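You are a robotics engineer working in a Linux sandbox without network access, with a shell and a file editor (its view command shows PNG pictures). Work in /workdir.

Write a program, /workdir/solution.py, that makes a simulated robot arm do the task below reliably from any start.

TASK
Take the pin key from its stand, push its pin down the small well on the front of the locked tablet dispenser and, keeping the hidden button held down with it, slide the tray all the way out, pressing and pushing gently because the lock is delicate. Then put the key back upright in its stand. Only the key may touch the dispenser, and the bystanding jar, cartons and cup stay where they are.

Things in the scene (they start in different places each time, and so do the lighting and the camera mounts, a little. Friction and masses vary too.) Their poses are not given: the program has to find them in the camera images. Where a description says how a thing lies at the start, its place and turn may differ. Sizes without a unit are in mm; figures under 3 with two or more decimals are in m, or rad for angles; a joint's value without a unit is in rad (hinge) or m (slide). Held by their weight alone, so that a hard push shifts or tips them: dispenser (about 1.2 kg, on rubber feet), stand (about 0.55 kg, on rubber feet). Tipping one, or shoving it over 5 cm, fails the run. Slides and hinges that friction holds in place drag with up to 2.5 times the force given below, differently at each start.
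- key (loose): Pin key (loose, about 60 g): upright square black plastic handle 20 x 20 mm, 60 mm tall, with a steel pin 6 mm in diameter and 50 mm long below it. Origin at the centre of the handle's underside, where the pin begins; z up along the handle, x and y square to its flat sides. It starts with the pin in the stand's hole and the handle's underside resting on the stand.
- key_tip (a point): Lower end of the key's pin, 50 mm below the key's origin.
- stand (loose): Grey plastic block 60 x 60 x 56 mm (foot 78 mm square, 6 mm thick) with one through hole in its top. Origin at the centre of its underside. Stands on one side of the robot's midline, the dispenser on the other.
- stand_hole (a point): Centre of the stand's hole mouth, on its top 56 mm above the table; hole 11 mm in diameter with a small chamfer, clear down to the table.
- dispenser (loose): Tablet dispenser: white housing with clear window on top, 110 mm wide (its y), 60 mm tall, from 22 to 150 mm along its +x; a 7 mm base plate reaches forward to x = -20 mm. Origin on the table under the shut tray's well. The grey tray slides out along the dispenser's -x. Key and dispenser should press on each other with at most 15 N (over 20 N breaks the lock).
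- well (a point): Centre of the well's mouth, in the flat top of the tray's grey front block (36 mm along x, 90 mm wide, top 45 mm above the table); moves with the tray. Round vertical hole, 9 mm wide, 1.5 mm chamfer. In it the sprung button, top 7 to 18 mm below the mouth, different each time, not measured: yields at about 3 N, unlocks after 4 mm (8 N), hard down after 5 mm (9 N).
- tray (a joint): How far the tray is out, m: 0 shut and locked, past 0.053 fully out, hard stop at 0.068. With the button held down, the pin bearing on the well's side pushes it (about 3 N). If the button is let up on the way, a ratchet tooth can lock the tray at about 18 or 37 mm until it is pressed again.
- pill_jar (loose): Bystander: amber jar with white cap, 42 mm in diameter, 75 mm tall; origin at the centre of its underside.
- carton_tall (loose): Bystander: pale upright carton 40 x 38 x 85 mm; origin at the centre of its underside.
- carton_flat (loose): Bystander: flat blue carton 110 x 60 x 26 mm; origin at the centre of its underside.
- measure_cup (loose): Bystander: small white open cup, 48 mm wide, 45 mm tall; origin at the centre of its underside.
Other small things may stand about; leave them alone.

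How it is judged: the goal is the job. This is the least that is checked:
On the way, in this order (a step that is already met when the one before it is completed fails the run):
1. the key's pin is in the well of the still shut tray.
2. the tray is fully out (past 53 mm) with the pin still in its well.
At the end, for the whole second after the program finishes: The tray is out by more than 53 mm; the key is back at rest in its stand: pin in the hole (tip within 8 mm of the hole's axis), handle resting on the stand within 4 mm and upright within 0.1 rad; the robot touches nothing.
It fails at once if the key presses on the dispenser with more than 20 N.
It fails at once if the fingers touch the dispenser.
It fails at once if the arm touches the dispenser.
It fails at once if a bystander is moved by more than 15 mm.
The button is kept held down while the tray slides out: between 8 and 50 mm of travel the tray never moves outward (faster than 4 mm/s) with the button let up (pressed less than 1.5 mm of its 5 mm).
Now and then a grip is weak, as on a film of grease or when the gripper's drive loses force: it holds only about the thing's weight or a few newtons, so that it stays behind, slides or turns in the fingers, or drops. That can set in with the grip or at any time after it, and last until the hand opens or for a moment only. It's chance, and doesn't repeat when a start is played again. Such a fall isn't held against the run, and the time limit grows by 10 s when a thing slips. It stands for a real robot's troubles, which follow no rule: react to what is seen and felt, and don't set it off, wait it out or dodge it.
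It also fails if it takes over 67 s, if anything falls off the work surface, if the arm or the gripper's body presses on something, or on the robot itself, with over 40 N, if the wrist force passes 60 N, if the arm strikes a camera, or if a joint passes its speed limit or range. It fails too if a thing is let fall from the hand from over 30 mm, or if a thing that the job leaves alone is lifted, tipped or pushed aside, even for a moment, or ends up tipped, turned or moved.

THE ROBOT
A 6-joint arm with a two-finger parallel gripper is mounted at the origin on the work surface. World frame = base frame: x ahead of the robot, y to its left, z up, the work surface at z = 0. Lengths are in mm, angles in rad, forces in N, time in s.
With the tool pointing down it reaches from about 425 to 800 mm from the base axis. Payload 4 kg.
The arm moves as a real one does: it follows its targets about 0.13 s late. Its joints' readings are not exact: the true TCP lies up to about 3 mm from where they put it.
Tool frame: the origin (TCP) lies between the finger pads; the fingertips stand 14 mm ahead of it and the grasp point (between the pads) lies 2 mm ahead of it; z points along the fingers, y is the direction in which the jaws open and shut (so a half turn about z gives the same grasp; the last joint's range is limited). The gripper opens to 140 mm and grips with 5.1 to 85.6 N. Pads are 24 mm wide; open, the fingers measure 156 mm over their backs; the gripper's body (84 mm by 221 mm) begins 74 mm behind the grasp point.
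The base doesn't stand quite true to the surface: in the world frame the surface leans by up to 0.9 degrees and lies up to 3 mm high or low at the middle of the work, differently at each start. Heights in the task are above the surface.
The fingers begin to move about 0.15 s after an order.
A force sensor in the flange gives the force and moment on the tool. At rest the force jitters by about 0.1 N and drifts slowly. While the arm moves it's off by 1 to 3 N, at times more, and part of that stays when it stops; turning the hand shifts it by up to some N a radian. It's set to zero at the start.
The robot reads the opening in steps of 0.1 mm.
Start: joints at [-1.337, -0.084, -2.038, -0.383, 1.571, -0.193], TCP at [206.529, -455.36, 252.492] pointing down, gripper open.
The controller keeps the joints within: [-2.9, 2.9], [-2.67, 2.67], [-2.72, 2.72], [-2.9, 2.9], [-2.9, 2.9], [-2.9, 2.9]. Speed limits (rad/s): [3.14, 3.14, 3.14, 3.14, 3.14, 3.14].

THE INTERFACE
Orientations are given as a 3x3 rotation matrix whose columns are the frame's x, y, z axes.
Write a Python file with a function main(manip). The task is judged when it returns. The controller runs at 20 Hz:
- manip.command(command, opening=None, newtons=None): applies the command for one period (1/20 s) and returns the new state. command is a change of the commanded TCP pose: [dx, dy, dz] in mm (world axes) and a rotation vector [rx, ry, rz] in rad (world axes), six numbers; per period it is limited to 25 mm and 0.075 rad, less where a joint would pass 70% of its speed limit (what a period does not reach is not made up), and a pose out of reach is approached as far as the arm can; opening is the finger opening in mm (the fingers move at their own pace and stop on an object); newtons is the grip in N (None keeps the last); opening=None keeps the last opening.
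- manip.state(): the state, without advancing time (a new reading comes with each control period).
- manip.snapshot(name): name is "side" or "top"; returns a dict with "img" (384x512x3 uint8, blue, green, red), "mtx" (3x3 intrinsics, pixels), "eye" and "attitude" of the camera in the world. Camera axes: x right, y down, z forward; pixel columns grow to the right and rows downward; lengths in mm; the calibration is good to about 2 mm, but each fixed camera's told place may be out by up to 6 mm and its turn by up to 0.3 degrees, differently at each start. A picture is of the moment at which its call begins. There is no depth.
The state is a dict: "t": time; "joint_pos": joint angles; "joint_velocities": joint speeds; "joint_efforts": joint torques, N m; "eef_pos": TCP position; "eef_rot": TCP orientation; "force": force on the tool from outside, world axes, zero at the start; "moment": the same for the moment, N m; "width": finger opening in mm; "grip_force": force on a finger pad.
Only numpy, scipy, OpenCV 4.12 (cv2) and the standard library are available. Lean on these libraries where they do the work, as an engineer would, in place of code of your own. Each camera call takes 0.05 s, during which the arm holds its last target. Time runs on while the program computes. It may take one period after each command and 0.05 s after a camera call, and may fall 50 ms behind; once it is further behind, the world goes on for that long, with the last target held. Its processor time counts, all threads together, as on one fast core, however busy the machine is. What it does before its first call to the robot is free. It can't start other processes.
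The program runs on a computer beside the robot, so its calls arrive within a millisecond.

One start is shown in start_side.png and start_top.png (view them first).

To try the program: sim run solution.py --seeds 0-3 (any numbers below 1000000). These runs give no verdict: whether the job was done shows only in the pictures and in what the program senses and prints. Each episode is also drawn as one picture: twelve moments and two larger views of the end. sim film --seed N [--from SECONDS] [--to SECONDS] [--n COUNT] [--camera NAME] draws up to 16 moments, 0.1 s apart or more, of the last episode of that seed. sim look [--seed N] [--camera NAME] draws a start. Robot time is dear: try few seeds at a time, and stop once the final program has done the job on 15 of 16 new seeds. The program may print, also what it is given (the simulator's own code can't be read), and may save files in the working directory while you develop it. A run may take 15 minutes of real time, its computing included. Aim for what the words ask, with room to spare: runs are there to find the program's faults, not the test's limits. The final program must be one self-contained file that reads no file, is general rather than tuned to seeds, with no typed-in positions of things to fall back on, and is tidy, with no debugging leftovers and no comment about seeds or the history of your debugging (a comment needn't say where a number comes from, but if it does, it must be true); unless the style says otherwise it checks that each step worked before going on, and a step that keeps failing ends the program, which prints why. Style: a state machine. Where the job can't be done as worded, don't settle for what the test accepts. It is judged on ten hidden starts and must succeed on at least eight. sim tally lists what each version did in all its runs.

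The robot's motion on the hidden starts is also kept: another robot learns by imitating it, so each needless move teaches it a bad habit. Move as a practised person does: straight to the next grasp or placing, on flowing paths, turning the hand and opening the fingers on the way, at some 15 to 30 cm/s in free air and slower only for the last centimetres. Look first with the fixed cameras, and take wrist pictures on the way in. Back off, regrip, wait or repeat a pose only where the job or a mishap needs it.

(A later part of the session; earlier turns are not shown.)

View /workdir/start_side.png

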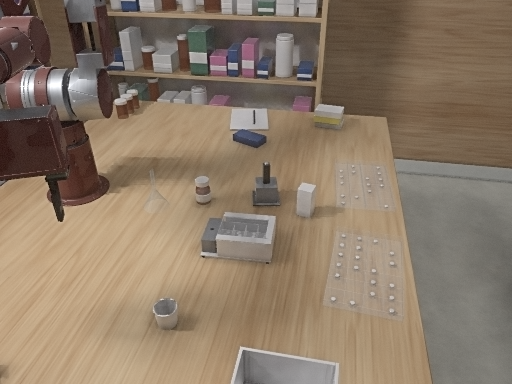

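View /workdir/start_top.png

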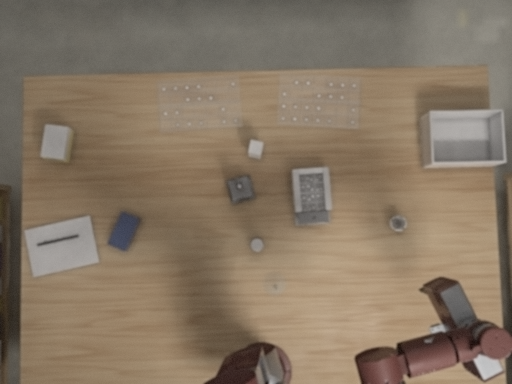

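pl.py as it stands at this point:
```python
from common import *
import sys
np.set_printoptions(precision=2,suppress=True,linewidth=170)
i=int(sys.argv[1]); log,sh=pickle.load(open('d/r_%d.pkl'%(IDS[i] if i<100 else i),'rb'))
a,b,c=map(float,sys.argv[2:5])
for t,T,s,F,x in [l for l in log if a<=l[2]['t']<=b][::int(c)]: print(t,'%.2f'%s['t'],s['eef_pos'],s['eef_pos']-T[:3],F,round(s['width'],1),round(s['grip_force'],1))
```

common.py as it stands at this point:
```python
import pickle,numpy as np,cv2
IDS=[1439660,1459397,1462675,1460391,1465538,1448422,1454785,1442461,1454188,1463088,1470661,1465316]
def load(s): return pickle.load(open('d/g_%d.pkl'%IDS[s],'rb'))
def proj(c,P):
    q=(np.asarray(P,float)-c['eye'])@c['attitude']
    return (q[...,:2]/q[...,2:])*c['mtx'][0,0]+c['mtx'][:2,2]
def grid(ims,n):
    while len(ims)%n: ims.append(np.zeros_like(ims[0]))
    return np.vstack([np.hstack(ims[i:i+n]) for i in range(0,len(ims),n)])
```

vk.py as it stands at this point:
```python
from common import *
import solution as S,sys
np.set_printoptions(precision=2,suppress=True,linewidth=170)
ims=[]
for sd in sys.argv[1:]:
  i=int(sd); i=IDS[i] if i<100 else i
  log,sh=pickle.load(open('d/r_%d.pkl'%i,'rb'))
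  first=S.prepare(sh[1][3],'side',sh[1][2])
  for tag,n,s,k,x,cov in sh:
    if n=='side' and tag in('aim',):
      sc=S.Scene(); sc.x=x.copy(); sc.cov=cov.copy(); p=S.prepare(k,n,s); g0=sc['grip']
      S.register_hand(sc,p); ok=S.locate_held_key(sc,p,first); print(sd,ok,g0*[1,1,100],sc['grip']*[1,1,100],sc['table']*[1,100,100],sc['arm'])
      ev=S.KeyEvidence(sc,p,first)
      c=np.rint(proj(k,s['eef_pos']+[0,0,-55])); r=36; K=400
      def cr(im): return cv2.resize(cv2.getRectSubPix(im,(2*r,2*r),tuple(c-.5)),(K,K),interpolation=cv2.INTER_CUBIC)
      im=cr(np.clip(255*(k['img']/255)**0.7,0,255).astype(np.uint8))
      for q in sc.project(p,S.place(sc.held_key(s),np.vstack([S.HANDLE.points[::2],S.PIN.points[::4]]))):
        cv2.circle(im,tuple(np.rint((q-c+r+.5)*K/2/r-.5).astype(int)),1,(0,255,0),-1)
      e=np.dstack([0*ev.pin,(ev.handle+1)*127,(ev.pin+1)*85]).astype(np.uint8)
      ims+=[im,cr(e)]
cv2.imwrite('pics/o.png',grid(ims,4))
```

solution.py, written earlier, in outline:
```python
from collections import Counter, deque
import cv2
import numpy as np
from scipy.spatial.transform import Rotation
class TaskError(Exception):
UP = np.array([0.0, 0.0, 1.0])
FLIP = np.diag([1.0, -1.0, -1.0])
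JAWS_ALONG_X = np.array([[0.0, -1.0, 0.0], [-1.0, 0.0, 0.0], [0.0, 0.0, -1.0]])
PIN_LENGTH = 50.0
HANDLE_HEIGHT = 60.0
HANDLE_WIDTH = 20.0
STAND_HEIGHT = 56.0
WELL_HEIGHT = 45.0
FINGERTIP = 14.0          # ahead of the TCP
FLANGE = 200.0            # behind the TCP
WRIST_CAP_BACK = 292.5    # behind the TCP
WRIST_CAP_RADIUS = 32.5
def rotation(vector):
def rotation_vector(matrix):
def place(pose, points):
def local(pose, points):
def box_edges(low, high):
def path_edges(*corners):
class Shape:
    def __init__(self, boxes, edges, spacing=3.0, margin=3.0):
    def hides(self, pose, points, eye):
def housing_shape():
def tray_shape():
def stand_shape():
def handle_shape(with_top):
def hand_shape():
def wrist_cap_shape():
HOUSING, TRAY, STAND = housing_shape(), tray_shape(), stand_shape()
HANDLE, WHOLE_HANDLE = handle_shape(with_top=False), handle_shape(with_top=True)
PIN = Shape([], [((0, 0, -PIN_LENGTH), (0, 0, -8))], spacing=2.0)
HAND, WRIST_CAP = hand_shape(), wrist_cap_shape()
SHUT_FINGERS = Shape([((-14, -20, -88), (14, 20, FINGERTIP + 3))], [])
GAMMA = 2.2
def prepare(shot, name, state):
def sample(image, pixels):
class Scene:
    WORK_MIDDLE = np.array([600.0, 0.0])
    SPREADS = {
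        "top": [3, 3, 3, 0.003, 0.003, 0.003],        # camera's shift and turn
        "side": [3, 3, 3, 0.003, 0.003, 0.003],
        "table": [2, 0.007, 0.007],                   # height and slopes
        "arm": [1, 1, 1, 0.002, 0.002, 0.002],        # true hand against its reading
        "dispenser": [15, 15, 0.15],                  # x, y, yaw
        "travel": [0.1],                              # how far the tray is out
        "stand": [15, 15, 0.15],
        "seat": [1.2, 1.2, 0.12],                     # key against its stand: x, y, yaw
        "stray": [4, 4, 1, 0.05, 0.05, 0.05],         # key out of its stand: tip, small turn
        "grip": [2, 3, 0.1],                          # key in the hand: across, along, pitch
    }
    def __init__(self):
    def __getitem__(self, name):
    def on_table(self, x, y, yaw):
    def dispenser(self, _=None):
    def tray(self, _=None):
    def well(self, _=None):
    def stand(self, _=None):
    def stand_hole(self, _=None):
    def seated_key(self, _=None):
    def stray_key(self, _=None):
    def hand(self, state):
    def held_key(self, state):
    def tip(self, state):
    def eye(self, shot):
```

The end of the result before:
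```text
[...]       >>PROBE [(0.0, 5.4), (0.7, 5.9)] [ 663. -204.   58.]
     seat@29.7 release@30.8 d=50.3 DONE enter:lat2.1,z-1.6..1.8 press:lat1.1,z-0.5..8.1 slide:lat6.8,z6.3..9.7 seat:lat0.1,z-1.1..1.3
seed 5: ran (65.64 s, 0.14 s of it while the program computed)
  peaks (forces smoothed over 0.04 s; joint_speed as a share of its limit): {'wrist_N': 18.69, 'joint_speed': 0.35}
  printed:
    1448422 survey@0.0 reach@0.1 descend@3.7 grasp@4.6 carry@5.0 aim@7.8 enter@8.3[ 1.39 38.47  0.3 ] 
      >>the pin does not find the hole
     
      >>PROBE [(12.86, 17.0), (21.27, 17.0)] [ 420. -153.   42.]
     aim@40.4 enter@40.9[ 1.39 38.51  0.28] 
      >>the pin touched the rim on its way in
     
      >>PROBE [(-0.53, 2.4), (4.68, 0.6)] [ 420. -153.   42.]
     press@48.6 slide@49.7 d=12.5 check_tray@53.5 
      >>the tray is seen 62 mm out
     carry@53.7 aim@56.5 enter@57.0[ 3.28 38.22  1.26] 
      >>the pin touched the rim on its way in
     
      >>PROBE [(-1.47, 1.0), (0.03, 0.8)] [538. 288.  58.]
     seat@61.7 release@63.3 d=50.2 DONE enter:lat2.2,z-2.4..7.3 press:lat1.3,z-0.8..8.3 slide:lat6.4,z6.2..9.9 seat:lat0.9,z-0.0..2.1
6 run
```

```bash
cd /workdir; python3 pl.py 5 8 20.5 5;  python3 pl.py 5 40.9 43.5 2; python3 pl.py 0 17.8 19.2 1; python3 -c "
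from common import *
for s in (0,2,4,5):
  log,sh=pickle.load(open('d/r_%d.pkl'%IDS[s],'rb'))
  F=np.array([l[3] for l in log]); i=np.linalg.norm(F,axis=1).argmax(); print(s,log[i][0],log[i][2]['t'],F[i],[l[2]['width'] for l in log if l[0]=='aim'][0])
"
```

```text
aim 8.04 [ 420.98 -151.8   156.27] [ 0.61 -0.24  4.63] [ 0.07 -0.31  0.68] 19.8 39.7
aim 8.29 [ 420.83 -152.11  139.49] [0.82 0.89 5.21] [ 0.02 -0.2   0.15] 19.8 39.7
enter 8.54 [ 420.45 -152.78  129.71] [ 0.43  0.57 -1.28] [ 0.06  0.06 -0.6 ] 19.8 39.7
enter 8.79 [ 421.2  -153.28  129.22] [ 2.08 -1.46 -1.41] [-0.9   0.52  5.6 ] 19.8 39.7
enter 9.04 [ 420.03 -153.4   129.08] [ 1.33  1.68 -2.11] [0.8  0.32 5.25] 19.8 39.8
enter 9.29 [ 419.93 -155.59  129.32] [-0.27  1.54 -2.61] [-0.01  1.24  6.81] 19.8 39.7
enter 9.54 [ 421.31 -156.65  129.42] [-1.04 -1.35 -3.04] [-0.93  0.55  5.39] 19.8 39.7
enter 9.79 [ 422.53 -153.91  129.46] [-0.31 -1.43 -3.13] [-0.18 -0.89  3.21] 19.8 39.7
enter 10.04 [ 422.95 -150.64  129.5 ] [ 0.4  -0.94 -3.  ] [ 0.02 -0.68  1.76] 19.8 39.7
enter 10.29 [ 422.22 -147.92  129.49] [ 0.79 -0.72 -2.8 ] [ 0.15 -0.8   2.07] 19.8 39.7
enter 10.54 [ 420.67 -145.99  129.55] [ 1.69  0.42 -2.64] [ 0.55 -0.58  2.52] 19.8 39.8
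enter 10.79 [ 418.47 -146.48  129.49] [ 1.36  2.26 -2.69] [0.79 0.39 3.46] 19.8 39.8
enter 11.04 [ 416.85 -149.5   129.26] [ 0.46  2.01 -3.  ] [0.34 0.61 3.01] 19.8 39.7
enter 11.29 [ 416.19 -152.54  129.47] [-0.01  1.86 -2.73] [-0.02  0.73  2.01] 19.8 39.7
enter 11.54 [ 416.57 -155.57  129.46] [ 0.06  1.67 -2.64] [-0.17  0.75  3.04] 19.8 39.7
enter 11.79 [ 417.17 -158.26  129.44] [-0.2   1.57 -2.82] [-0.24  0.84  3.29] 19.8 39.7
enter 12.04 [ 418.23 -160.67  129.42] [-0.78  1.26 -2.95] [-0.4   0.72  3.51] 19.8 39.7
enter 12.29 [ 420.24 -162.39  129.42] [-1.42 -0.2  -3.01] [-0.67  0.4   3.34] 19.8 39.7
enter 12.54 [ 422.69 -161.34  129.45] [-1.   -1.27 -2.87] [-0.5  -0.47  2.32] 19.8 39.7
enter 12.79 [ 424.41 -158.56  129.45] [-0.36 -1.12 -2.76] [-0.46 -0.88  3.03] 19.8 39.7
enter 13.04 [ 425.52 -155.85  129.5 ] [ 0.25 -1.12 -2.73] [-0.29 -0.87  2.85] 19.8 39.7
enter 13.29 [ 425.8  -153.14  129.5 ] [ 0.43 -1.07 -2.77] [-0.03 -1.23  3.52] 19.8 39.7
enter 13.54 [ 425.57 -150.36  129.54] [ 0.44 -0.88 -2.83] [ 0.05 -1.11  3.15] 19.8 39.7
enter 13.79 [ 425.08 -147.74  129.57] [ 0.6  -0.81 -2.81] [ 0.11 -1.08  3.07] 19.8 39.7
enter 14.04 [ 424.22 -145.26  129.6 ] [ 0.82 -0.71 -2.82] [ 0.35 -1.06  3.78] 19.8 39.8
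enter 14.29 [ 422.78 -143.02  129.64] [ 1.16 -0.36 -2.87] [ 0.52 -0.87  3.3 ] 19.8 39.8
enter 14.54 [ 420.65 -141.44  129.66] [ 1.65  0.78 -2.82] [ 0.69 -0.6   3.22] 19.8 39.8
enter 14.79 [ 418.12 -141.94  129.65] [ 1.47  2.   -2.88] [0.73 0.23 3.23] 19.8 39.8
enter 15.04 [ 416.01 -144.63  129.64] [ 0.84  1.79 -2.98] [0.41 0.53 3.26] 19.8 39.7
enter 15.29 [ 414.72 -147.46  129.6 ] [ 0.51  1.76 -2.92] [0.15 0.52 2.45] 19.8 39.7
enter 15.54 [ 413.78 -150.14  129.55] [ 0.12  2.   -2.7 ] [0.15 0.47 1.81] 19.8 39.7
enter 15.79 [ 413.68 -153.14  129.5 ] [ 0.24  1.82 -2.78] [-0.04  0.79  2.93] 19.8 39.7
enter 16.04 [ 413.65 -156.04  129.48] [ 0.11  1.71 -2.86] [-0.05  0.74  3.36] 19.8 39.7
enter 16.29 [ 413.86 -158.9   129.47] [-0.09  1.68 -2.83] [-0.08  0.59  2.02] 19.8 39.7
enter 16.54 [ 414.51 -161.72  129.41] [-0.2   1.63 -2.78] [-0.16  0.6   2.8 ] 19.8 39.7
enter 16.79 [ 415.5  -164.4   129.39] [-0.39  1.49 -2.81] [-0.28  0.66  3.13] 19.8 39.7
enter 17.04 [ 416.88 -166.78  129.36] [-0.75  1.29 -2.87] [-0.46  0.52  3.08] 19.8 39.7
enter 17.29 [ 418.94 -168.63  129.35] [-1.17  0.66 -2.85] [-0.6   0.38  2.35] 19.8 39.7
enter 17.54 [ 421.49 -169.36  129.34] [-1.34 -0.79 -2.82] [-0.85 -0.07  2.55] 19.8 39.7
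enter 17.79 [ 424.09 -167.55  129.35] [-0.74 -1.   -2.64] [-0.67 -0.63  1.93] 19.8 39.7
enter 18.04 [ 425.8  -165.22  129.34] [-0.3  -1.02 -2.63] [-0.59 -1.09  3.45] 19.8 39.7
enter 18.29 [ 426.88 -162.73  129.36] [-0.04 -0.94 -2.88] [-0.48 -1.29  4.38] 19.8 39.7
enter 18.54 [ 427.67 -160.11  129.45] [ 0.25 -0.85 -3.04] [-0.17 -1.15  3.51] 19.8 39.7
enter 18.79 [ 427.86 -157.33  129.49] [ 0.14 -0.79 -2.92] [-0.13 -0.94  2.8 ] 19.8 39.7
enter 19.04 [ 427.95 -154.64  129.51] [ 0.19 -0.81 -2.88] [-0.04 -1.03  2.83] 19.8 39.7
enter 19.29 [ 427.87 -151.98  129.54] [ 0.33 -0.82 -2.88] [-0.03 -0.97  3.1 ] 19.8 39.7
enter 19.54 [ 427.53 -149.35  129.57] [ 0.45 -0.85 -2.84] [ 0.13 -1.    3.06] 19.8 39.7
enter 19.79 [ 426.95 -146.75  129.61] [ 0.58 -0.82 -2.84] [ 0.37 -0.92  3.3 ] 19.8 39.7
enter 20.04 [ 426.07 -144.21  129.64] [ 0.76 -0.75 -2.82] [ 0.3  -0.94  3.09] 19.8 39.8
enter 20.29 [ 424.83 -141.87  129.66] [ 1.03 -0.63 -2.75] [ 0.39 -0.86  2.51] 19.8 39.8
enter 40.94 [ 422.77 -147.88  140.99] [2.65 5.2  3.11] [-0.14 -0.12  0.05] 19.8 39.7
enter 41.04 [ 420.37 -151.89  138.18] [0.49 1.76 1.29] [-0.19 -0.32 -1.5 ] 19.8 39.7
enter 41.14 [ 420.05 -153.28  137.21] [0.21 0.65 1.22] [-0.   -0.07 -0.35] 19.8 39.7
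enter 41.24 [ 420.09 -153.66  136.42] [0.26 0.19 1.33] [ 0.03 -0.02 -0.54] 19.8 39.7
enter 41.34 [ 420.03 -153.6   135.46] [0.23 0.1  1.27] [ 0.03 -0.01 -0.58] 19.8 39.7
enter 41.44 [ 419.92 -153.54  134.5 ] [0.13 0.02 1.21] [ 0.01 -0.08 -0.05] 19.8 39.7
enter 41.54 [ 419.86 -153.5   133.57] [ 0.04 -0.06  1.17] [-0.   -0.06 -0.32] 19.8 39.7
enter 41.64 [ 419.82 -153.49  132.65] [-0.04 -0.15  1.15] [-0.05 -0.08 -0.76] 19.8 39.7
enter 41.74 [ 419.83 -153.42  131.73] [-0.08 -0.2   1.13] [-0.11 -0.06 -0.77] 19.8 39.7
enter 41.84 [ 419.9  -153.24  130.82] [-0.06 -0.1   1.12] [-0.04 -0.14 -0.34] 19.8 39.7
enter 41.94 [ 419.97 -153.08  129.93] [-0.01  0.03  1.13] [-0.06 -0.1  -0.27] 19.8 39.7
enter 42.04 [ 420.3  -153.18  129.41] [ 0.33 -0.08  1.51] [-0.34 -0.04  0.72] 19.8 39.7
enter 42.14 [ 420.79 -153.45  129.23] [ 0.74 -1.53  1.37] [-0.84  0.22  3.3 ] 19.8 39.7
enter 42.24 [ 420.82 -153.02  129.14] [ 1.92 -1.41  1.06] [-1.47 -0.03  6.05] 19.8 39.7
enter 42.34 [ 420.34 -152.53  129.15] [2.05 0.55 0.87] [ 0.43 -1.66  5.06] 19.8 39.8
enter 42.44 [ 419.66 -152.61  128.96] [1.39 1.83 0.62] [ 0.72 -0.57  3.46] 19.8 39.8
enter 42.54 [ 419.15 -153.36  128.74] [0.66 2.25 0.33] [0.4  0.55 4.21] 19.8 39.8
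enter 42.64 [ 419.09 -154.26  128.88] [0.16 2.23 0.26] [-0.06  1.83  5.97] 19.8 39.7
enter 42.74 [ 419.35 -155.78  129.28] [-0.24  1.34  0.38] [-1.32  0.99  6.78] 19.8 39.7
enter 42.84 [ 419.78 -156.32  129.33] [-0.79  0.66  0.15] [-0.99  0.88  6.1 ] 19.8 39.7
enter 42.94 [ 420.28 -156.67  129.37] [-1.   -0.77 -0.  ] [-1.25  0.74  4.85] 19.8 39.7
enter 43.04 [ 420.6  -156.35  129.41] [-1.   -1.66 -0.09] [-1.61  0.23  4.45] 19.8 39.7
enter 43.14 [ 421.04 -155.28  129.44] [-0.7  -1.68 -0.08] [-0.57 -1.07  2.44] 19.8 39.7
enter 43.24 [ 421.41 -154.18  129.41] [-0.4  -1.65 -0.09] [-0.52 -1.17  2.87] 19.8 39.7
enter 43.34 [ 421.82 -152.96  129.4 ] [ 0.08 -1.47 -0.11] [-0.5  -1.2   3.19] 19.8 39.7
enter 43.44 [ 421.83 -151.6   129.35] [ 0.26 -1.16 -0.08] [-0.11 -1.02  1.9 ] 19.8 39.7
slide 17.80 [471.98 206.24 119.39] [ 8.19 -1.94  2.62] [ 7.16 -2.5   8.79] 19.8 40.1
slide 17.85 [470.81 206.66 119.4 ] [ 8.08 -1.89  2.59] [ 7.2  -2.54  9.35] 19.8 40.1
slide 17.90 [469.64 207.08 119.4 ] [ 7.74 -1.76  2.59] [ 7.21 -2.51  8.43] 19.8 40.1
slide 17.95 [468.56 207.46 119.4 ] [ 7.25 -1.58  2.58] [ 7.23 -2.53  8.78] 19.8 40.1
slide 18.00 [467.66 207.79 119.4 ] [ 6.72 -1.38  2.55] [ 7.16 -2.61  9.29] 19.8 40.1
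slide 18.05 [466.96 208.03 119.4 ] [ 6.21 -1.2   2.52] [ 7.12 -2.58  9.27] 19.8 40.1
check_tray 18.10 [466.46 208.21 119.4 ] [ 4.67 -0.65  2.52] [ 7.08 -2.51  9.29] 19.8 40.1
check_tray 18.15 [466.34 208.28 119.4 ] [ 3.51 -0.21  2.52] [ 7.03 -2.49  9.03] 19.8 40.1
check_tray 18.20 [466.42 208.24 119.39] [2.57 0.14 2.51] [ 6.67 -2.56  9.29] 19.8 40.1
check_tray 18.25 [466.66 208.36 119.25] [1.8  0.71 2.37] [ 5.72 -2.5   9.05] 19.8 40.0
check_tray 18.30 [466.9  208.26 118.75] [1.31 1.15 1.87] [ 3.69 -2.69  9.5 ] 19.8 40.0
check_tray 18.35 [467.35 208.33 118.59] [1.35 1.64 1.71] [ 2.1  -2.2  10.33] 19.8 40.0
check_tray 18.40 [467.68 208.33 118.45] [2.1  2.13 1.57] [-2.15 -2.54 13.93] 19.8 40.0
check_tray 18.45 [468.   208.25 118.48] [3.38 2.56 1.6 ] [-4.74 -2.55 16.68] 19.8 40.0
carry 18.55 [468.18 208.   118.68] [3.57 2.31 1.68] [ 0.76  0.09 12.41] 19.8 40.0
carry 18.60 [468.07 207.91 118.72] [3.45 2.24 0.93] [ 2.06  0.59 11.54] 19.8 40.0
carry 18.65 [467.86 207.83 118.78] [ 3.25  2.17 -1.06] [ 3.01  0.92 10.73] 19.8 40.0
carry 18.70 [467.31 207.63 118.95] [ 2.7   2.   -4.62] [2.66 0.98 8.77] 19.8 40.0
carry 18.75 [466.75 207.15 119.99] [ 2.15  1.58 -9.16] [2.11 0.77 7.85] 19.8 40.1
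carry 18.80 [466.38 206.69 122.64] [  1.8    1.18 -13.9 ] [7.33 1.21 3.73] 19.8 40.1
carry 18.85 [465.04 206.02 125.9 ] [  0.47   0.59 -19.52] [6.57 0.65 1.76] 19.8 40.0
carry 18.90 [463.35 205.49 130.48] [ -1.2    0.16 -24.79] [ 4.92 -0.46 -2.8 ] 19.8 40.0
carry 18.95 [463.01 205.51 138.11] [ -1.52   0.28 -27.36] [ 3.73 -0.69 -4.19] 19.8 40.0
carry 19.00 [462.75 206.07 147.18] [ -1.77   0.92 -28.15] [ 2.34 -0.63 -2.95] 19.8 40.0
carry 19.05 [462.81 206.1  156.93] [ -1.73   1.08 -27.27] [-0.09 -0.07 -1.68] 19.8 40.0
carry 19.10 [463.3  206.03 167.05] [ -1.59   1.54 -24.53] [-0.08  0.04 -1.2 ] 19.8 40.0
carry 19.15 [463.71 206.22 176.58] [ -2.22   3.14 -20.58] [ 0.01 -0.03 -0.28] 19.8 40.0
carry 19.20 [464.32 205.81 184.75] [ -3.65   5.41 -16.12] [-0.06  0.18  0.32] 19.8 40.0
0 check_tray 18.45 [-4.74491538 -2.54527369 16.68254932] 19.8
2 carry 18.25 [-3.60403081 -2.65897318 15.09940996] 19.900000000000002
4 carry 18.6 [-4.04095506 -1.61330988 15.53483015] 20.3
5 carry 53.8917 [-3.9807407   3.32113681 19.12898971] 19.8
```

```bash
cd /workdir; python3 pl.py 5 43.5 50.5 4;  python3 pl.py 5 57 62 4; cat > an.py <<'E'
from common import *
import solution as S,sys
np.set_printoptions(precision=2,suppress=True,linewidth=190)
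for sd in sys.argv[1:]:
  i=int(sd); log,sh=pickle.load(open('d/r_%d.pkl'%(IDS[i] if i<100 else i),'rb'))
  for tag,n,s,k,x,cov in sh[2:8]:
    sc=S.Scene(); sc.x=x; sd_=np.sqrt(np.diag(cov))
    print(sd,tag,n,*['%s%s'%(m[:5],sc[m]*(100 if 0 else 1)) for m in ('dispenser','stand','seat','grip')],sc['arm']*[1,1,1,1e3,1e3,1e3],sc['table']*[1,100,100],sd_[sc.index['dispenser']][:2],sd_[sc.index['stand']][:2])
  print(sc['top']*[1,1,1,1e3,1e3,1e3],sc['side']*[1,1,1,1e3,1e3,1e3])
E
python3 an.py 5 4; python3 vk.py 5 2>&1 | tail -1
```

```text
enter 43.54 [ 421.55 -150.31  129.18] [ 0.24 -0.93 -0.17] [ 0.04 -0.92  1.93] 19.8 39.7
enter 43.74 [ 420.04 -148.23  128.13] [-0.79  0.32 -0.21] [-0.41 -1.69 -1.41] 19.8 39.7
enter 43.94 [ 420.56 -148.56  127.83] [0.11 0.51 1.29] [-1.48 -1.46 -0.5 ] 19.8 39.7
enter 44.14 [ 420.37 -148.73  125.9 ] [0.27 0.7  0.71] [-1.18 -1.43 -0.45] 19.8 39.7
enter 44.34 [ 420.21 -148.86  125.18] [-0.08  0.57 -0.01] [ 0.06  0.22 -0.04] 19.8 39.7
enter 44.54 [ 420.21 -148.84  124.72] [-0.89  0.58 -0.47] [0.25 0.19 0.31] 19.8 39.7
enter 44.74 [ 420.89 -149.35  124.77] [-0.6   0.08 -0.42] [-0.81  0.53 -0.3 ] 19.8 39.7
enter 44.94 [ 420.98 -149.37  124.77] [ 0.28  0.06 -0.42] [-1.51  0.46 -0.45] 19.8 39.7
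enter 45.14 [ 420.67 -149.12  125.19] [0.78 0.31 0.  ] [-0.76  0.18 -0.71] 19.8 39.7
enter 45.34 [ 420.14 -148.94  125.53] [1.04 0.48 0.34] [ 0.3   0.34 -0.9 ] 19.8 39.7
enter 45.54 [ 419.18 -148.85  125.36] [0.88 0.58 0.17] [ 0.71  0.93 -0.58] 19.8 39.7
enter 45.74 [ 418.2  -149.    125.28] [0.7  0.43 0.09] [ 0.71  1.   -0.92] 19.8 39.7
enter 45.94 [ 417.87 -149.18  125.36] [-0.2   0.25  0.17] [ 1.15  0.8  -0.24] 19.8 39.7
enter 46.14 [ 418.   -149.36  125.28] [-0.65  0.07  0.09] [ 0.86  0.91 -0.34] 19.8 39.7
enter 46.34 [ 418.77 -149.43  125.26] [-0.45  0.    0.07] [ 0.77  1.03 -0.15] 19.8 39.7
enter 46.54 [ 419.45 -149.27  125.27] [-0.06 -0.24  0.08] [ 0.72  0.92 -0.56] 19.8 39.7
enter 46.74 [ 419.67 -148.67  125.27] [ 0.16 -0.44  0.08] [ 0.69  0.86 -0.31] 19.8 39.7
enter 46.94 [ 419.69 -148.27  125.27] [ 0.18 -0.84  0.08] [ 0.55  0.04 -0.64] 19.8 39.7
enter 47.14 [ 419.45 -147.76  125.35] [-0.06 -0.33  0.16] [ 0.76 -1.4  -0.88] 19.8 39.8
enter 47.34 [ 419.48 -147.71  125.36] [-0.03  0.52  0.17] [ 0.61 -1.75 -0.89] 19.8 39.7
enter 47.54 [ 419.43 -147.98  125.32] [-0.08  1.05  0.13] [ 0.33 -1.4  -0.01] 19.8 39.7
enter 47.74 [ 419.6  -148.53  125.17] [ 0.09  1.3  -0.02] [ 0.37 -0.21 -0.  ] 19.8 39.7
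enter 47.94 [ 419.71 -149.15  125.05] [ 0.2   1.2  -0.14] [ 0.7   1.02 -0.45] 19.8 39.7
enter 48.14 [ 419.62 -149.63  125.09] [ 0.11  0.4  -0.1 ] [ 0.72  1.08 -0.44] 19.8 39.7
enter 48.34 [ 419.54 -149.77  125.09] [ 0.03 -0.07 -0.1 ] [ 0.71  1.03 -0.46] 19.8 39.7
enter 48.54 [ 419.56 -149.69  125.1 ] [ 0.05 -0.3  -0.09] [ 0.71  1.02 -0.51] 19.8 39.7
press 48.74 [ 419.77 -149.25  124.96] [ 0.13 -0.18  2.02] [ 0.66  1.04 -0.32] 19.8 39.7
press 48.94 [ 419.94 -148.93  122.16] [ 0.13 -0.17  2.22] [ 0.66  0.99 -0.83] 19.8 39.7
press 49.14 [ 420.39 -149.03  120.  ] [ 0.66 -0.61  1.94] [-0.41  1.06  4.46] 19.8 39.7
press 49.34 [ 420.4  -148.92  118.58] [ 0.78 -0.69  1.76] [-0.63  0.73  6.35] 19.8 39.7
press 49.54 [ 420.39 -148.87  117.78] [ 1.02 -0.87  1.64] [-1.    0.79  7.8 ] 19.8 39.7
press 49.74 [ 420.32 -148.79  117.38] [ 1.22 -1.    1.85] [-0.97  0.71  8.31] 19.8 39.7
slide 49.94 [ 420.17 -148.67  117.14] [ 1.99 -1.11  1.67] [-0.45  0.44  8.6 ] 19.8 39.7
slide 50.14 [ 419.7  -148.35  117.44] [ 2.92 -0.94  1.95] [ 2.13 -0.74  8.2 ] 19.8 39.8
slide 50.34 [ 418.49 -147.97  117.38] [ 3.09 -0.75  2.12] [ 2.56 -0.31  8.1 ] 19.8 39.8
enter 57.04 [539.29 289.74 158.52] [-0.01  0.16  4.05] [-0.04  0.03 -0.42] 19.8 39.8
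enter 57.24 [539.82 290.3  154.54] [0.59 0.89 1.97] [-0.13  0.03 -1.38] 19.8 39.8
enter 57.44 [539.5  290.19 152.86] [0.78 1.22 2.1 ] [-0.07  0.02 -0.78] 19.8 39.8
enter 57.64 [538.94 290.   150.94] [0.39 1.33 1.98] [-0.03  0.07 -0.67] 19.8 39.8
enter 57.84 [538.94 289.64 149.06] [0.32 1.14 1.91] [-0.07  0.01 -0.76] 19.8 39.8
enter 58.04 [539.08 289.36 147.22] [0.46 0.78 1.87] [-0.14 -0.02 -0.72] 19.8 39.8
enter 58.24 [539.35 289.5  145.85] [0.75 0.85 2.29] [-0.43 -0.07  0.39] 19.8 39.8
enter 58.44 [539.64 289.74 145.16] [ 2.33 -0.21  1.58] [-2.1  -0.7   4.43] 19.8 39.8
enter 58.64 [536.72 289.25 142.2 ] [-0.02  0.17 -0.58] [ 0.04 -0.58 -1.42] 19.8 39.9
enter 58.84 [537.01 289.39 142.78] [0.06 0.3  0.  ] [-0.04 -0.12 -0.46] 19.8 39.8
enter 59.04 [537.27 289.52 143.1 ] [-0.47  0.44  0.32] [-0.13 -0.44 -0.33] 19.8 39.8
enter 59.24 [538.28 289.99 143.85] [0.54 0.91 1.07] [-0.93 -0.78 -0.26] 19.8 39.8
enter 59.44 [538.25 289.96 143.79] [1.31 0.87 1.01] [-1.15 -0.86 -0.09] 19.8 39.8
enter 59.64 [537.5  289.81 143.63] [1.36 0.72 0.85] [ 0.46 -0.32  0.49] 19.8 39.9
enter 59.84 [536.61 289.75 143.66] [0.68 0.67 0.88] [ 0.94 -0.36  0.35] 19.8 39.9
enter 60.04 [536.58 289.75 143.67] [0.27 0.67 0.89] [ 1.08 -0.36  0.44] 19.8 39.9
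enter 60.24 [536.71 289.84 143.77] [0.03 0.76 0.99] [ 0.92 -0.53  0.16] 19.8 39.9
enter 60.44 [537.06 290.02 143.63] [-0.    0.93  0.85] [-0.35 -0.98  0.58] 19.8 39.8
enter 60.64 [537.33 290.09 143.55] [0.26 1.41 0.77] [-0.77 -1.19  0.82] 19.8 39.8
enter 60.84 [537.52 289.83 143.56] [0.45 1.95 0.78] [-0.7  -0.78  0.85] 19.8 39.8
enter 61.04 [537.2  289.14 143.2 ] [0.13 2.05 0.42] [0.01 0.7  0.47] 19.8 39.8
enter 61.24 [537.38 288.5  143.49] [0.31 1.08 0.71] [-0.11  0.82  0.58] 19.8 39.8
enter 61.44 [537.43 288.33 143.48] [0.36 0.57 0.7 ] [-0.08  0.91  0.66] 19.8 39.8
enter 61.64 [537.45 288.26 143.48] [0.39 0.16 0.7 ] [-0.11  0.86  0.84] 19.8 39.8
seat 61.84 [537.8  288.87 143.93] [0.76 0.46 4.3 ] [-0.14  0.85  0.46] 19.8 39.8
5 descend top dispe[ 420.33 -152.13   -0.15] stand[537.97 287.03  -0.36] seat[-0.35 -0.67  0.04] grip[0. 0. 0.] [0. 0. 0. 0. 0. 0.] [ 0.68 -0.11  1.5 ] [3.03 2.99] [3.43 3.31]
5 descend side dispe[ 420.42 -150.12   -0.15] stand[538.1  289.54  -0.36] seat[-0.37 -0.67  0.03] grip[0. 0. 0.] [ 0.   -0.26 -0.22  0.34 -0.04 -0.  ] [ 0.81 -0.12  1.53] [1.65 1.76] [1.76 1.89]
5 carry top dispe[ 419.82 -150.77   -0.15] stand[537.49 289.5   -0.36] seat[-0.42 -0.5   0.03] grip[ 1.07 38.49  0.  ] [-0.04 -0.32  0.45 -0.03 -1.68 -0.1 ] [-1.5  -0.25  1.36] [1.32 1.66] [1.25 1.87]
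5 aim side dispe[ 419.86 -152.06   -0.15] stand[537.6  289.06  -0.36] seat[-0.46 -0.42  0.03] grip[ 1.46 38.44  0.  ] [ 0.47  0.57 -0.09 -0.72 -0.98 -0.06] [-1.4  -0.29  1.18] [1.27 1.48] [1.25 1.85]
5 aim side dispe[ 420.05 -152.02   -0.15] stand[537.94 289.2   -0.36] seat[-0.48 -0.44  0.03] grip[ 1.39 38.47  0.  ] [ 0.54  0.75  0.24 -0.62 -0.65  0.65] [-1.51 -0.23  1.25] [1.17 1.45] [1.19 1.82]
5 check_tray side dispe[ 419.99 -151.96   -0.15] stand[538.04 288.52  -0.36] seat[-0.48 -0.52  0.03] grip[ 3.45 38.16  0.01] [ 0.49  0.6   0.22 -0.88 -0.46  1.09] [-1.44 -0.21  1.33] [1.12 1.41] [1.16 1.77]
[-0.56 -0.77  4.19 -0.73 -0.58  1.25] [-0.76  0.59 -1.45 -2.21  2.23 -3.49]
4 descend top dispe[585.41 123.71  -0.29] stand[ 660.88 -200.39   -0.25] seat[-0.11  0.73  0.05] grip[0. 0. 0.] [0. 0. 0. 0. 0. 0.] [ 0.4  -0.79  0.23] [3.35 3.28] [3.06 3.33]
4 descend side dispe[587.68 119.28  -0.29] stand[ 662.99 -204.97   -0.25] seat[-0.08  0.64  0.05] grip[0. 0. 0.] [-0.21  0.51 -0.35 -0.62 -0.23  0.01] [ 0.8  -0.68  0.01] [1.8  1.66] [1.63 1.81]
4 carry top dispe[587.08 119.52  -0.29] stand[ 662.24 -204.63   -0.25] seat[-0.05  0.6   0.05] grip[-0.35 38.91 -0.  ] [-0.09  0.35 -0.96 -0.2  -0.37  0.51] [ 2.25 -0.62 -0.1 ] [1.36 1.58] [1.15 1.69]
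4 aim side dispe[587.21 119.75  -0.29] stand[ 662.28 -204.55   -0.25] seat[-0.05  0.58  0.05] grip[-0.44 38.97 -0.  ] [-0.19 -0.08 -1.05  0.16 -0.43  0.49] [ 2.13 -0.62 -0.1 ] [1.33 1.53] [1.15 1.68]
4 check_tray side dispe[587.39 119.77  -0.29] stand[ 662.03 -204.66   -0.25] seat[-0.03  0.55  0.05] grip[-0.43 39.02  0.  ] [-0.43 -0.23 -0.61 -0.23 -0.89  0.04] [ 1.92 -0.77 -0.23] [1.25 1.51] [1.12 1.66]
4 carry top dispe[587.53 120.24  -0.29] stand[ 661.98 -204.4    -0.25] seat[-0.04  0.51  0.05] grip[-0.59 39.27  0.  ] [-0.42 -0.2  -0.61 -0.35 -0.88  0.1 ] [ 1.8  -0.82 -0.18] [1.27 1.51] [1.12 1.62]
[ 1.33 -1.34  3.22 -0.96 -1.51  2.96] [-2.67 -0.46  1.78 -2.2  -0.1  -4.44]
TypeError: '>' not supported between instances of 'float' and 'dict'
```

```bash
cd /workdir; cat > v5.py <<'E'
from common import *
import solution as S,sys
np.set_printoptions(precision=2,suppress=True,linewidth=190)
ims=[]
for sd in (5,3,4):
  log,sh=pickle.load(open('d/r_%d.pkl'%IDS[sd],'rb'))
  g=None
  for j,(tag,n,s,k,x,cov) in enumerate(sh):
    if n!='side' or tag not in ('survey','aim','release'): continue
    if tag=='aim' and sd==5 and 30<s['t']<45: continue
    sc=S.Scene(); sc.x=(sh[2][4] if tag=='survey' else x).copy(); sc.cov=cov.copy(); p=S.prepare(k,n,s)
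    if tag=='aim':
        if g is None: g=sc['grip']
        sc.x[-3:]=g
        S.register_hand(sc,p); pose=sc.held_key(s); pts=np.vstack([S.HANDLE.points[::2],S.PIN.points[::4],[[0,0,-50]]]); r=26; c0=S.place(pose,(0,0,-12))
        s2=S.Scene(); s2.x=sc.x.copy(); s2.cov=sc.cov.copy(); s2.loosen('grip',[0,5,0]); s2.fit([S.Outline(p,S.HANDLE,s2.held_key,1,[(S.SHUT_FINGERS,s2.hand)])]); print(sd,g,s2['grip'])
    else: pose=sc.seated_key(); pts=S.WHOLE_HANDLE.points[::2]; r=20; c0=S.place(pose,(0,0,20))
    c=np.rint(sc.project(p,c0)); K=480
    im=cv2.resize(cv2.getRectSubPix(np.clip(255*(k['img']/200)**0.6,0,255).astype(np.uint8),(2*r,2*r),tuple(c-.5)),(K,K),interpolation=cv2.INTER_CUBIC)
    for q in sc.project(p,S.place(pose,pts)): cv2.circle(im,tuple(np.rint((q-c+r+.5)*K/2/r-.5).astype(int)),1,(0,255,0),-1)
    ims.append(im)
cv2.imwrite('pics/o.png',grid(ims,4))
E
python3 v5.py; python3 pl.py 5 4.2 5.6 1
```

View /workdir/pics/o.png

```text
5 [ 1.46 38.44  0.  ] [ 2.66 37.99  0.  ]
5 [ 1.46 38.44  0.  ] [ 1.62 36.9   0.  ]
3 [ 1.43 38.64  0.  ] [ 2.3  36.87  0.  ]
3 [ 1.43 38.64  0.  ] [ 0.45 38.04  0.  ]
4 [-0.44 38.97 -0.  ] [-0.22 37.37  0.  ]
4 [-0.44 38.97 -0.  ] [-0.75 38.38 -0.  ]
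descend 4.24 [538.82 283.85 141.77] [ 1.42 -0.96 15.04] [ 0.05 -0.56  2.07] 52.0 0.0
descend 4.29 [538.75 284.51 136.24] [ 1.39 -1.11 16.69] [ 0.21 -0.41  2.09] 52.0 0.0
descend 4.34 [538.48 285.17 129.61] [ 1.17 -1.21 16.92] [ 0.13 -0.46  2.22] 52.0 0.0
descend 4.39 [538.17 285.82 122.46] [ 0.9  -1.23 15.76] [ 0.28 -0.35  3.07] 52.0 0.0
descend 4.44 [537.8  286.43 115.34] [ 0.56 -1.14 13.35] [ 0.25 -0.41  1.89] 52.0 0.0
descend 4.49 [537.4  286.97 108.8 ] [ 0.19 -0.96 10.03] [ 0.18 -0.3   1.16] 52.0 0.0
descend 4.54 [537.05 287.41 103.34] [-0.15 -0.72  6.39] [ 0.27 -0.36  0.94] 52.0 0.0
descend 4.59 [536.83 287.79  99.38] [-0.37 -0.43  3.14] [ 0.22 -0.43  0.01] 52.0 0.0
descend 4.64 [536.86 288.17  97.15] [-0.34 -0.05  1.01] [ 0.19 -0.52  0.03] 52.0 0.0
grasp 4.69 [537.15 288.55  96.4 ] [-0.04  0.33  0.27] [ 0.18 -0.41 -0.18] 52.0 0.0
grasp 4.74 [537.57 288.87  96.55] [0.41 0.35 0.45] [ 0.14 -0.44  0.75] 52.0 0.0
grasp 4.79 [537.84 289.07  96.87] [0.65 0.78 0.74] [ 0.17 -0.43  1.09] 52.0 0.0
grasp 4.84 [537.84 289.13  96.89] [0.64 0.91 0.75] [ 0.2  -0.48  0.8 ] 47.2 0.0
grasp 4.89 [537.7  289.11  96.7 ] [0.5  0.89 0.57] [ 0.17 -0.43  1.09] 38.2 0.0
grasp 4.94 [537.58 289.15  96.65] [0.38 0.93 0.51] [ 0.07 -0.45  0.1 ] 27.8 0.0
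grasp 4.99 [537.54 289.23  96.66] [0.34 1.   0.52] [ 0.07 -0.41  0.89] 19.8 39.8
grasp 5.04 [537.52 289.24  96.64] [0.32 1.02 0.5 ] [ 0.03 -0.15  0.48] 19.8 39.7
carry 5.09 [537.5  289.22  96.63] [0.3  1.   0.38] [ 0.35 -0.23  1.2 ] 19.8 39.7
carry 5.14 [537.49 289.22  96.63] [ 0.29  1.01 -0.4 ] [ 0.47 -0.13  1.75] 19.8 39.7
carry 5.19 [537.45 289.2   96.61] [ 0.25  1.02 -2.43] [ 0.62 -0.07  1.52] 19.8 39.7
carry 5.24 [537.04 288.98  96.64] [-0.16  0.84 -6.11] [ 0.83 -0.01  2.03] 19.8 39.7
carry 5.29 [536.19 288.53  97.17] [ -1.01   0.47 -11.21] [ 0.49 -0.21  0.95] 19.8 39.8
carry 5.34 [535.74 288.14  99.77] [ -1.46   0.17 -16.2 ] [ 1.64  0.03 -2.77] 19.8 39.8
carry 5.39 [535.83 288.09 104.93] [ -1.37   0.24 -20.37] [ 1.38 -0.16 -3.85] 19.8 39.7
carry 5.44 [536.05 288.21 112.13] [ -1.15   0.49 -23.84] [ 0.26 -0.32 -3.25] 19.8 39.7
carry 5.49 [536.22 288.21 120.85] [ -0.98   0.64 -26.58] [ 0.03 -0.37 -2.62] 19.8 39.7
carry 5.54 [536.41 288.11 130.88] [ -0.79   0.69 -28.12] [ 0.07 -0.39 -1.85] 19.8 39.7
carry 5.59 [536.68 288.1  142.01] [ -0.52   0.82 -28.03] [ 0.03 -0.38 -1.83] 19.8 39.7
```

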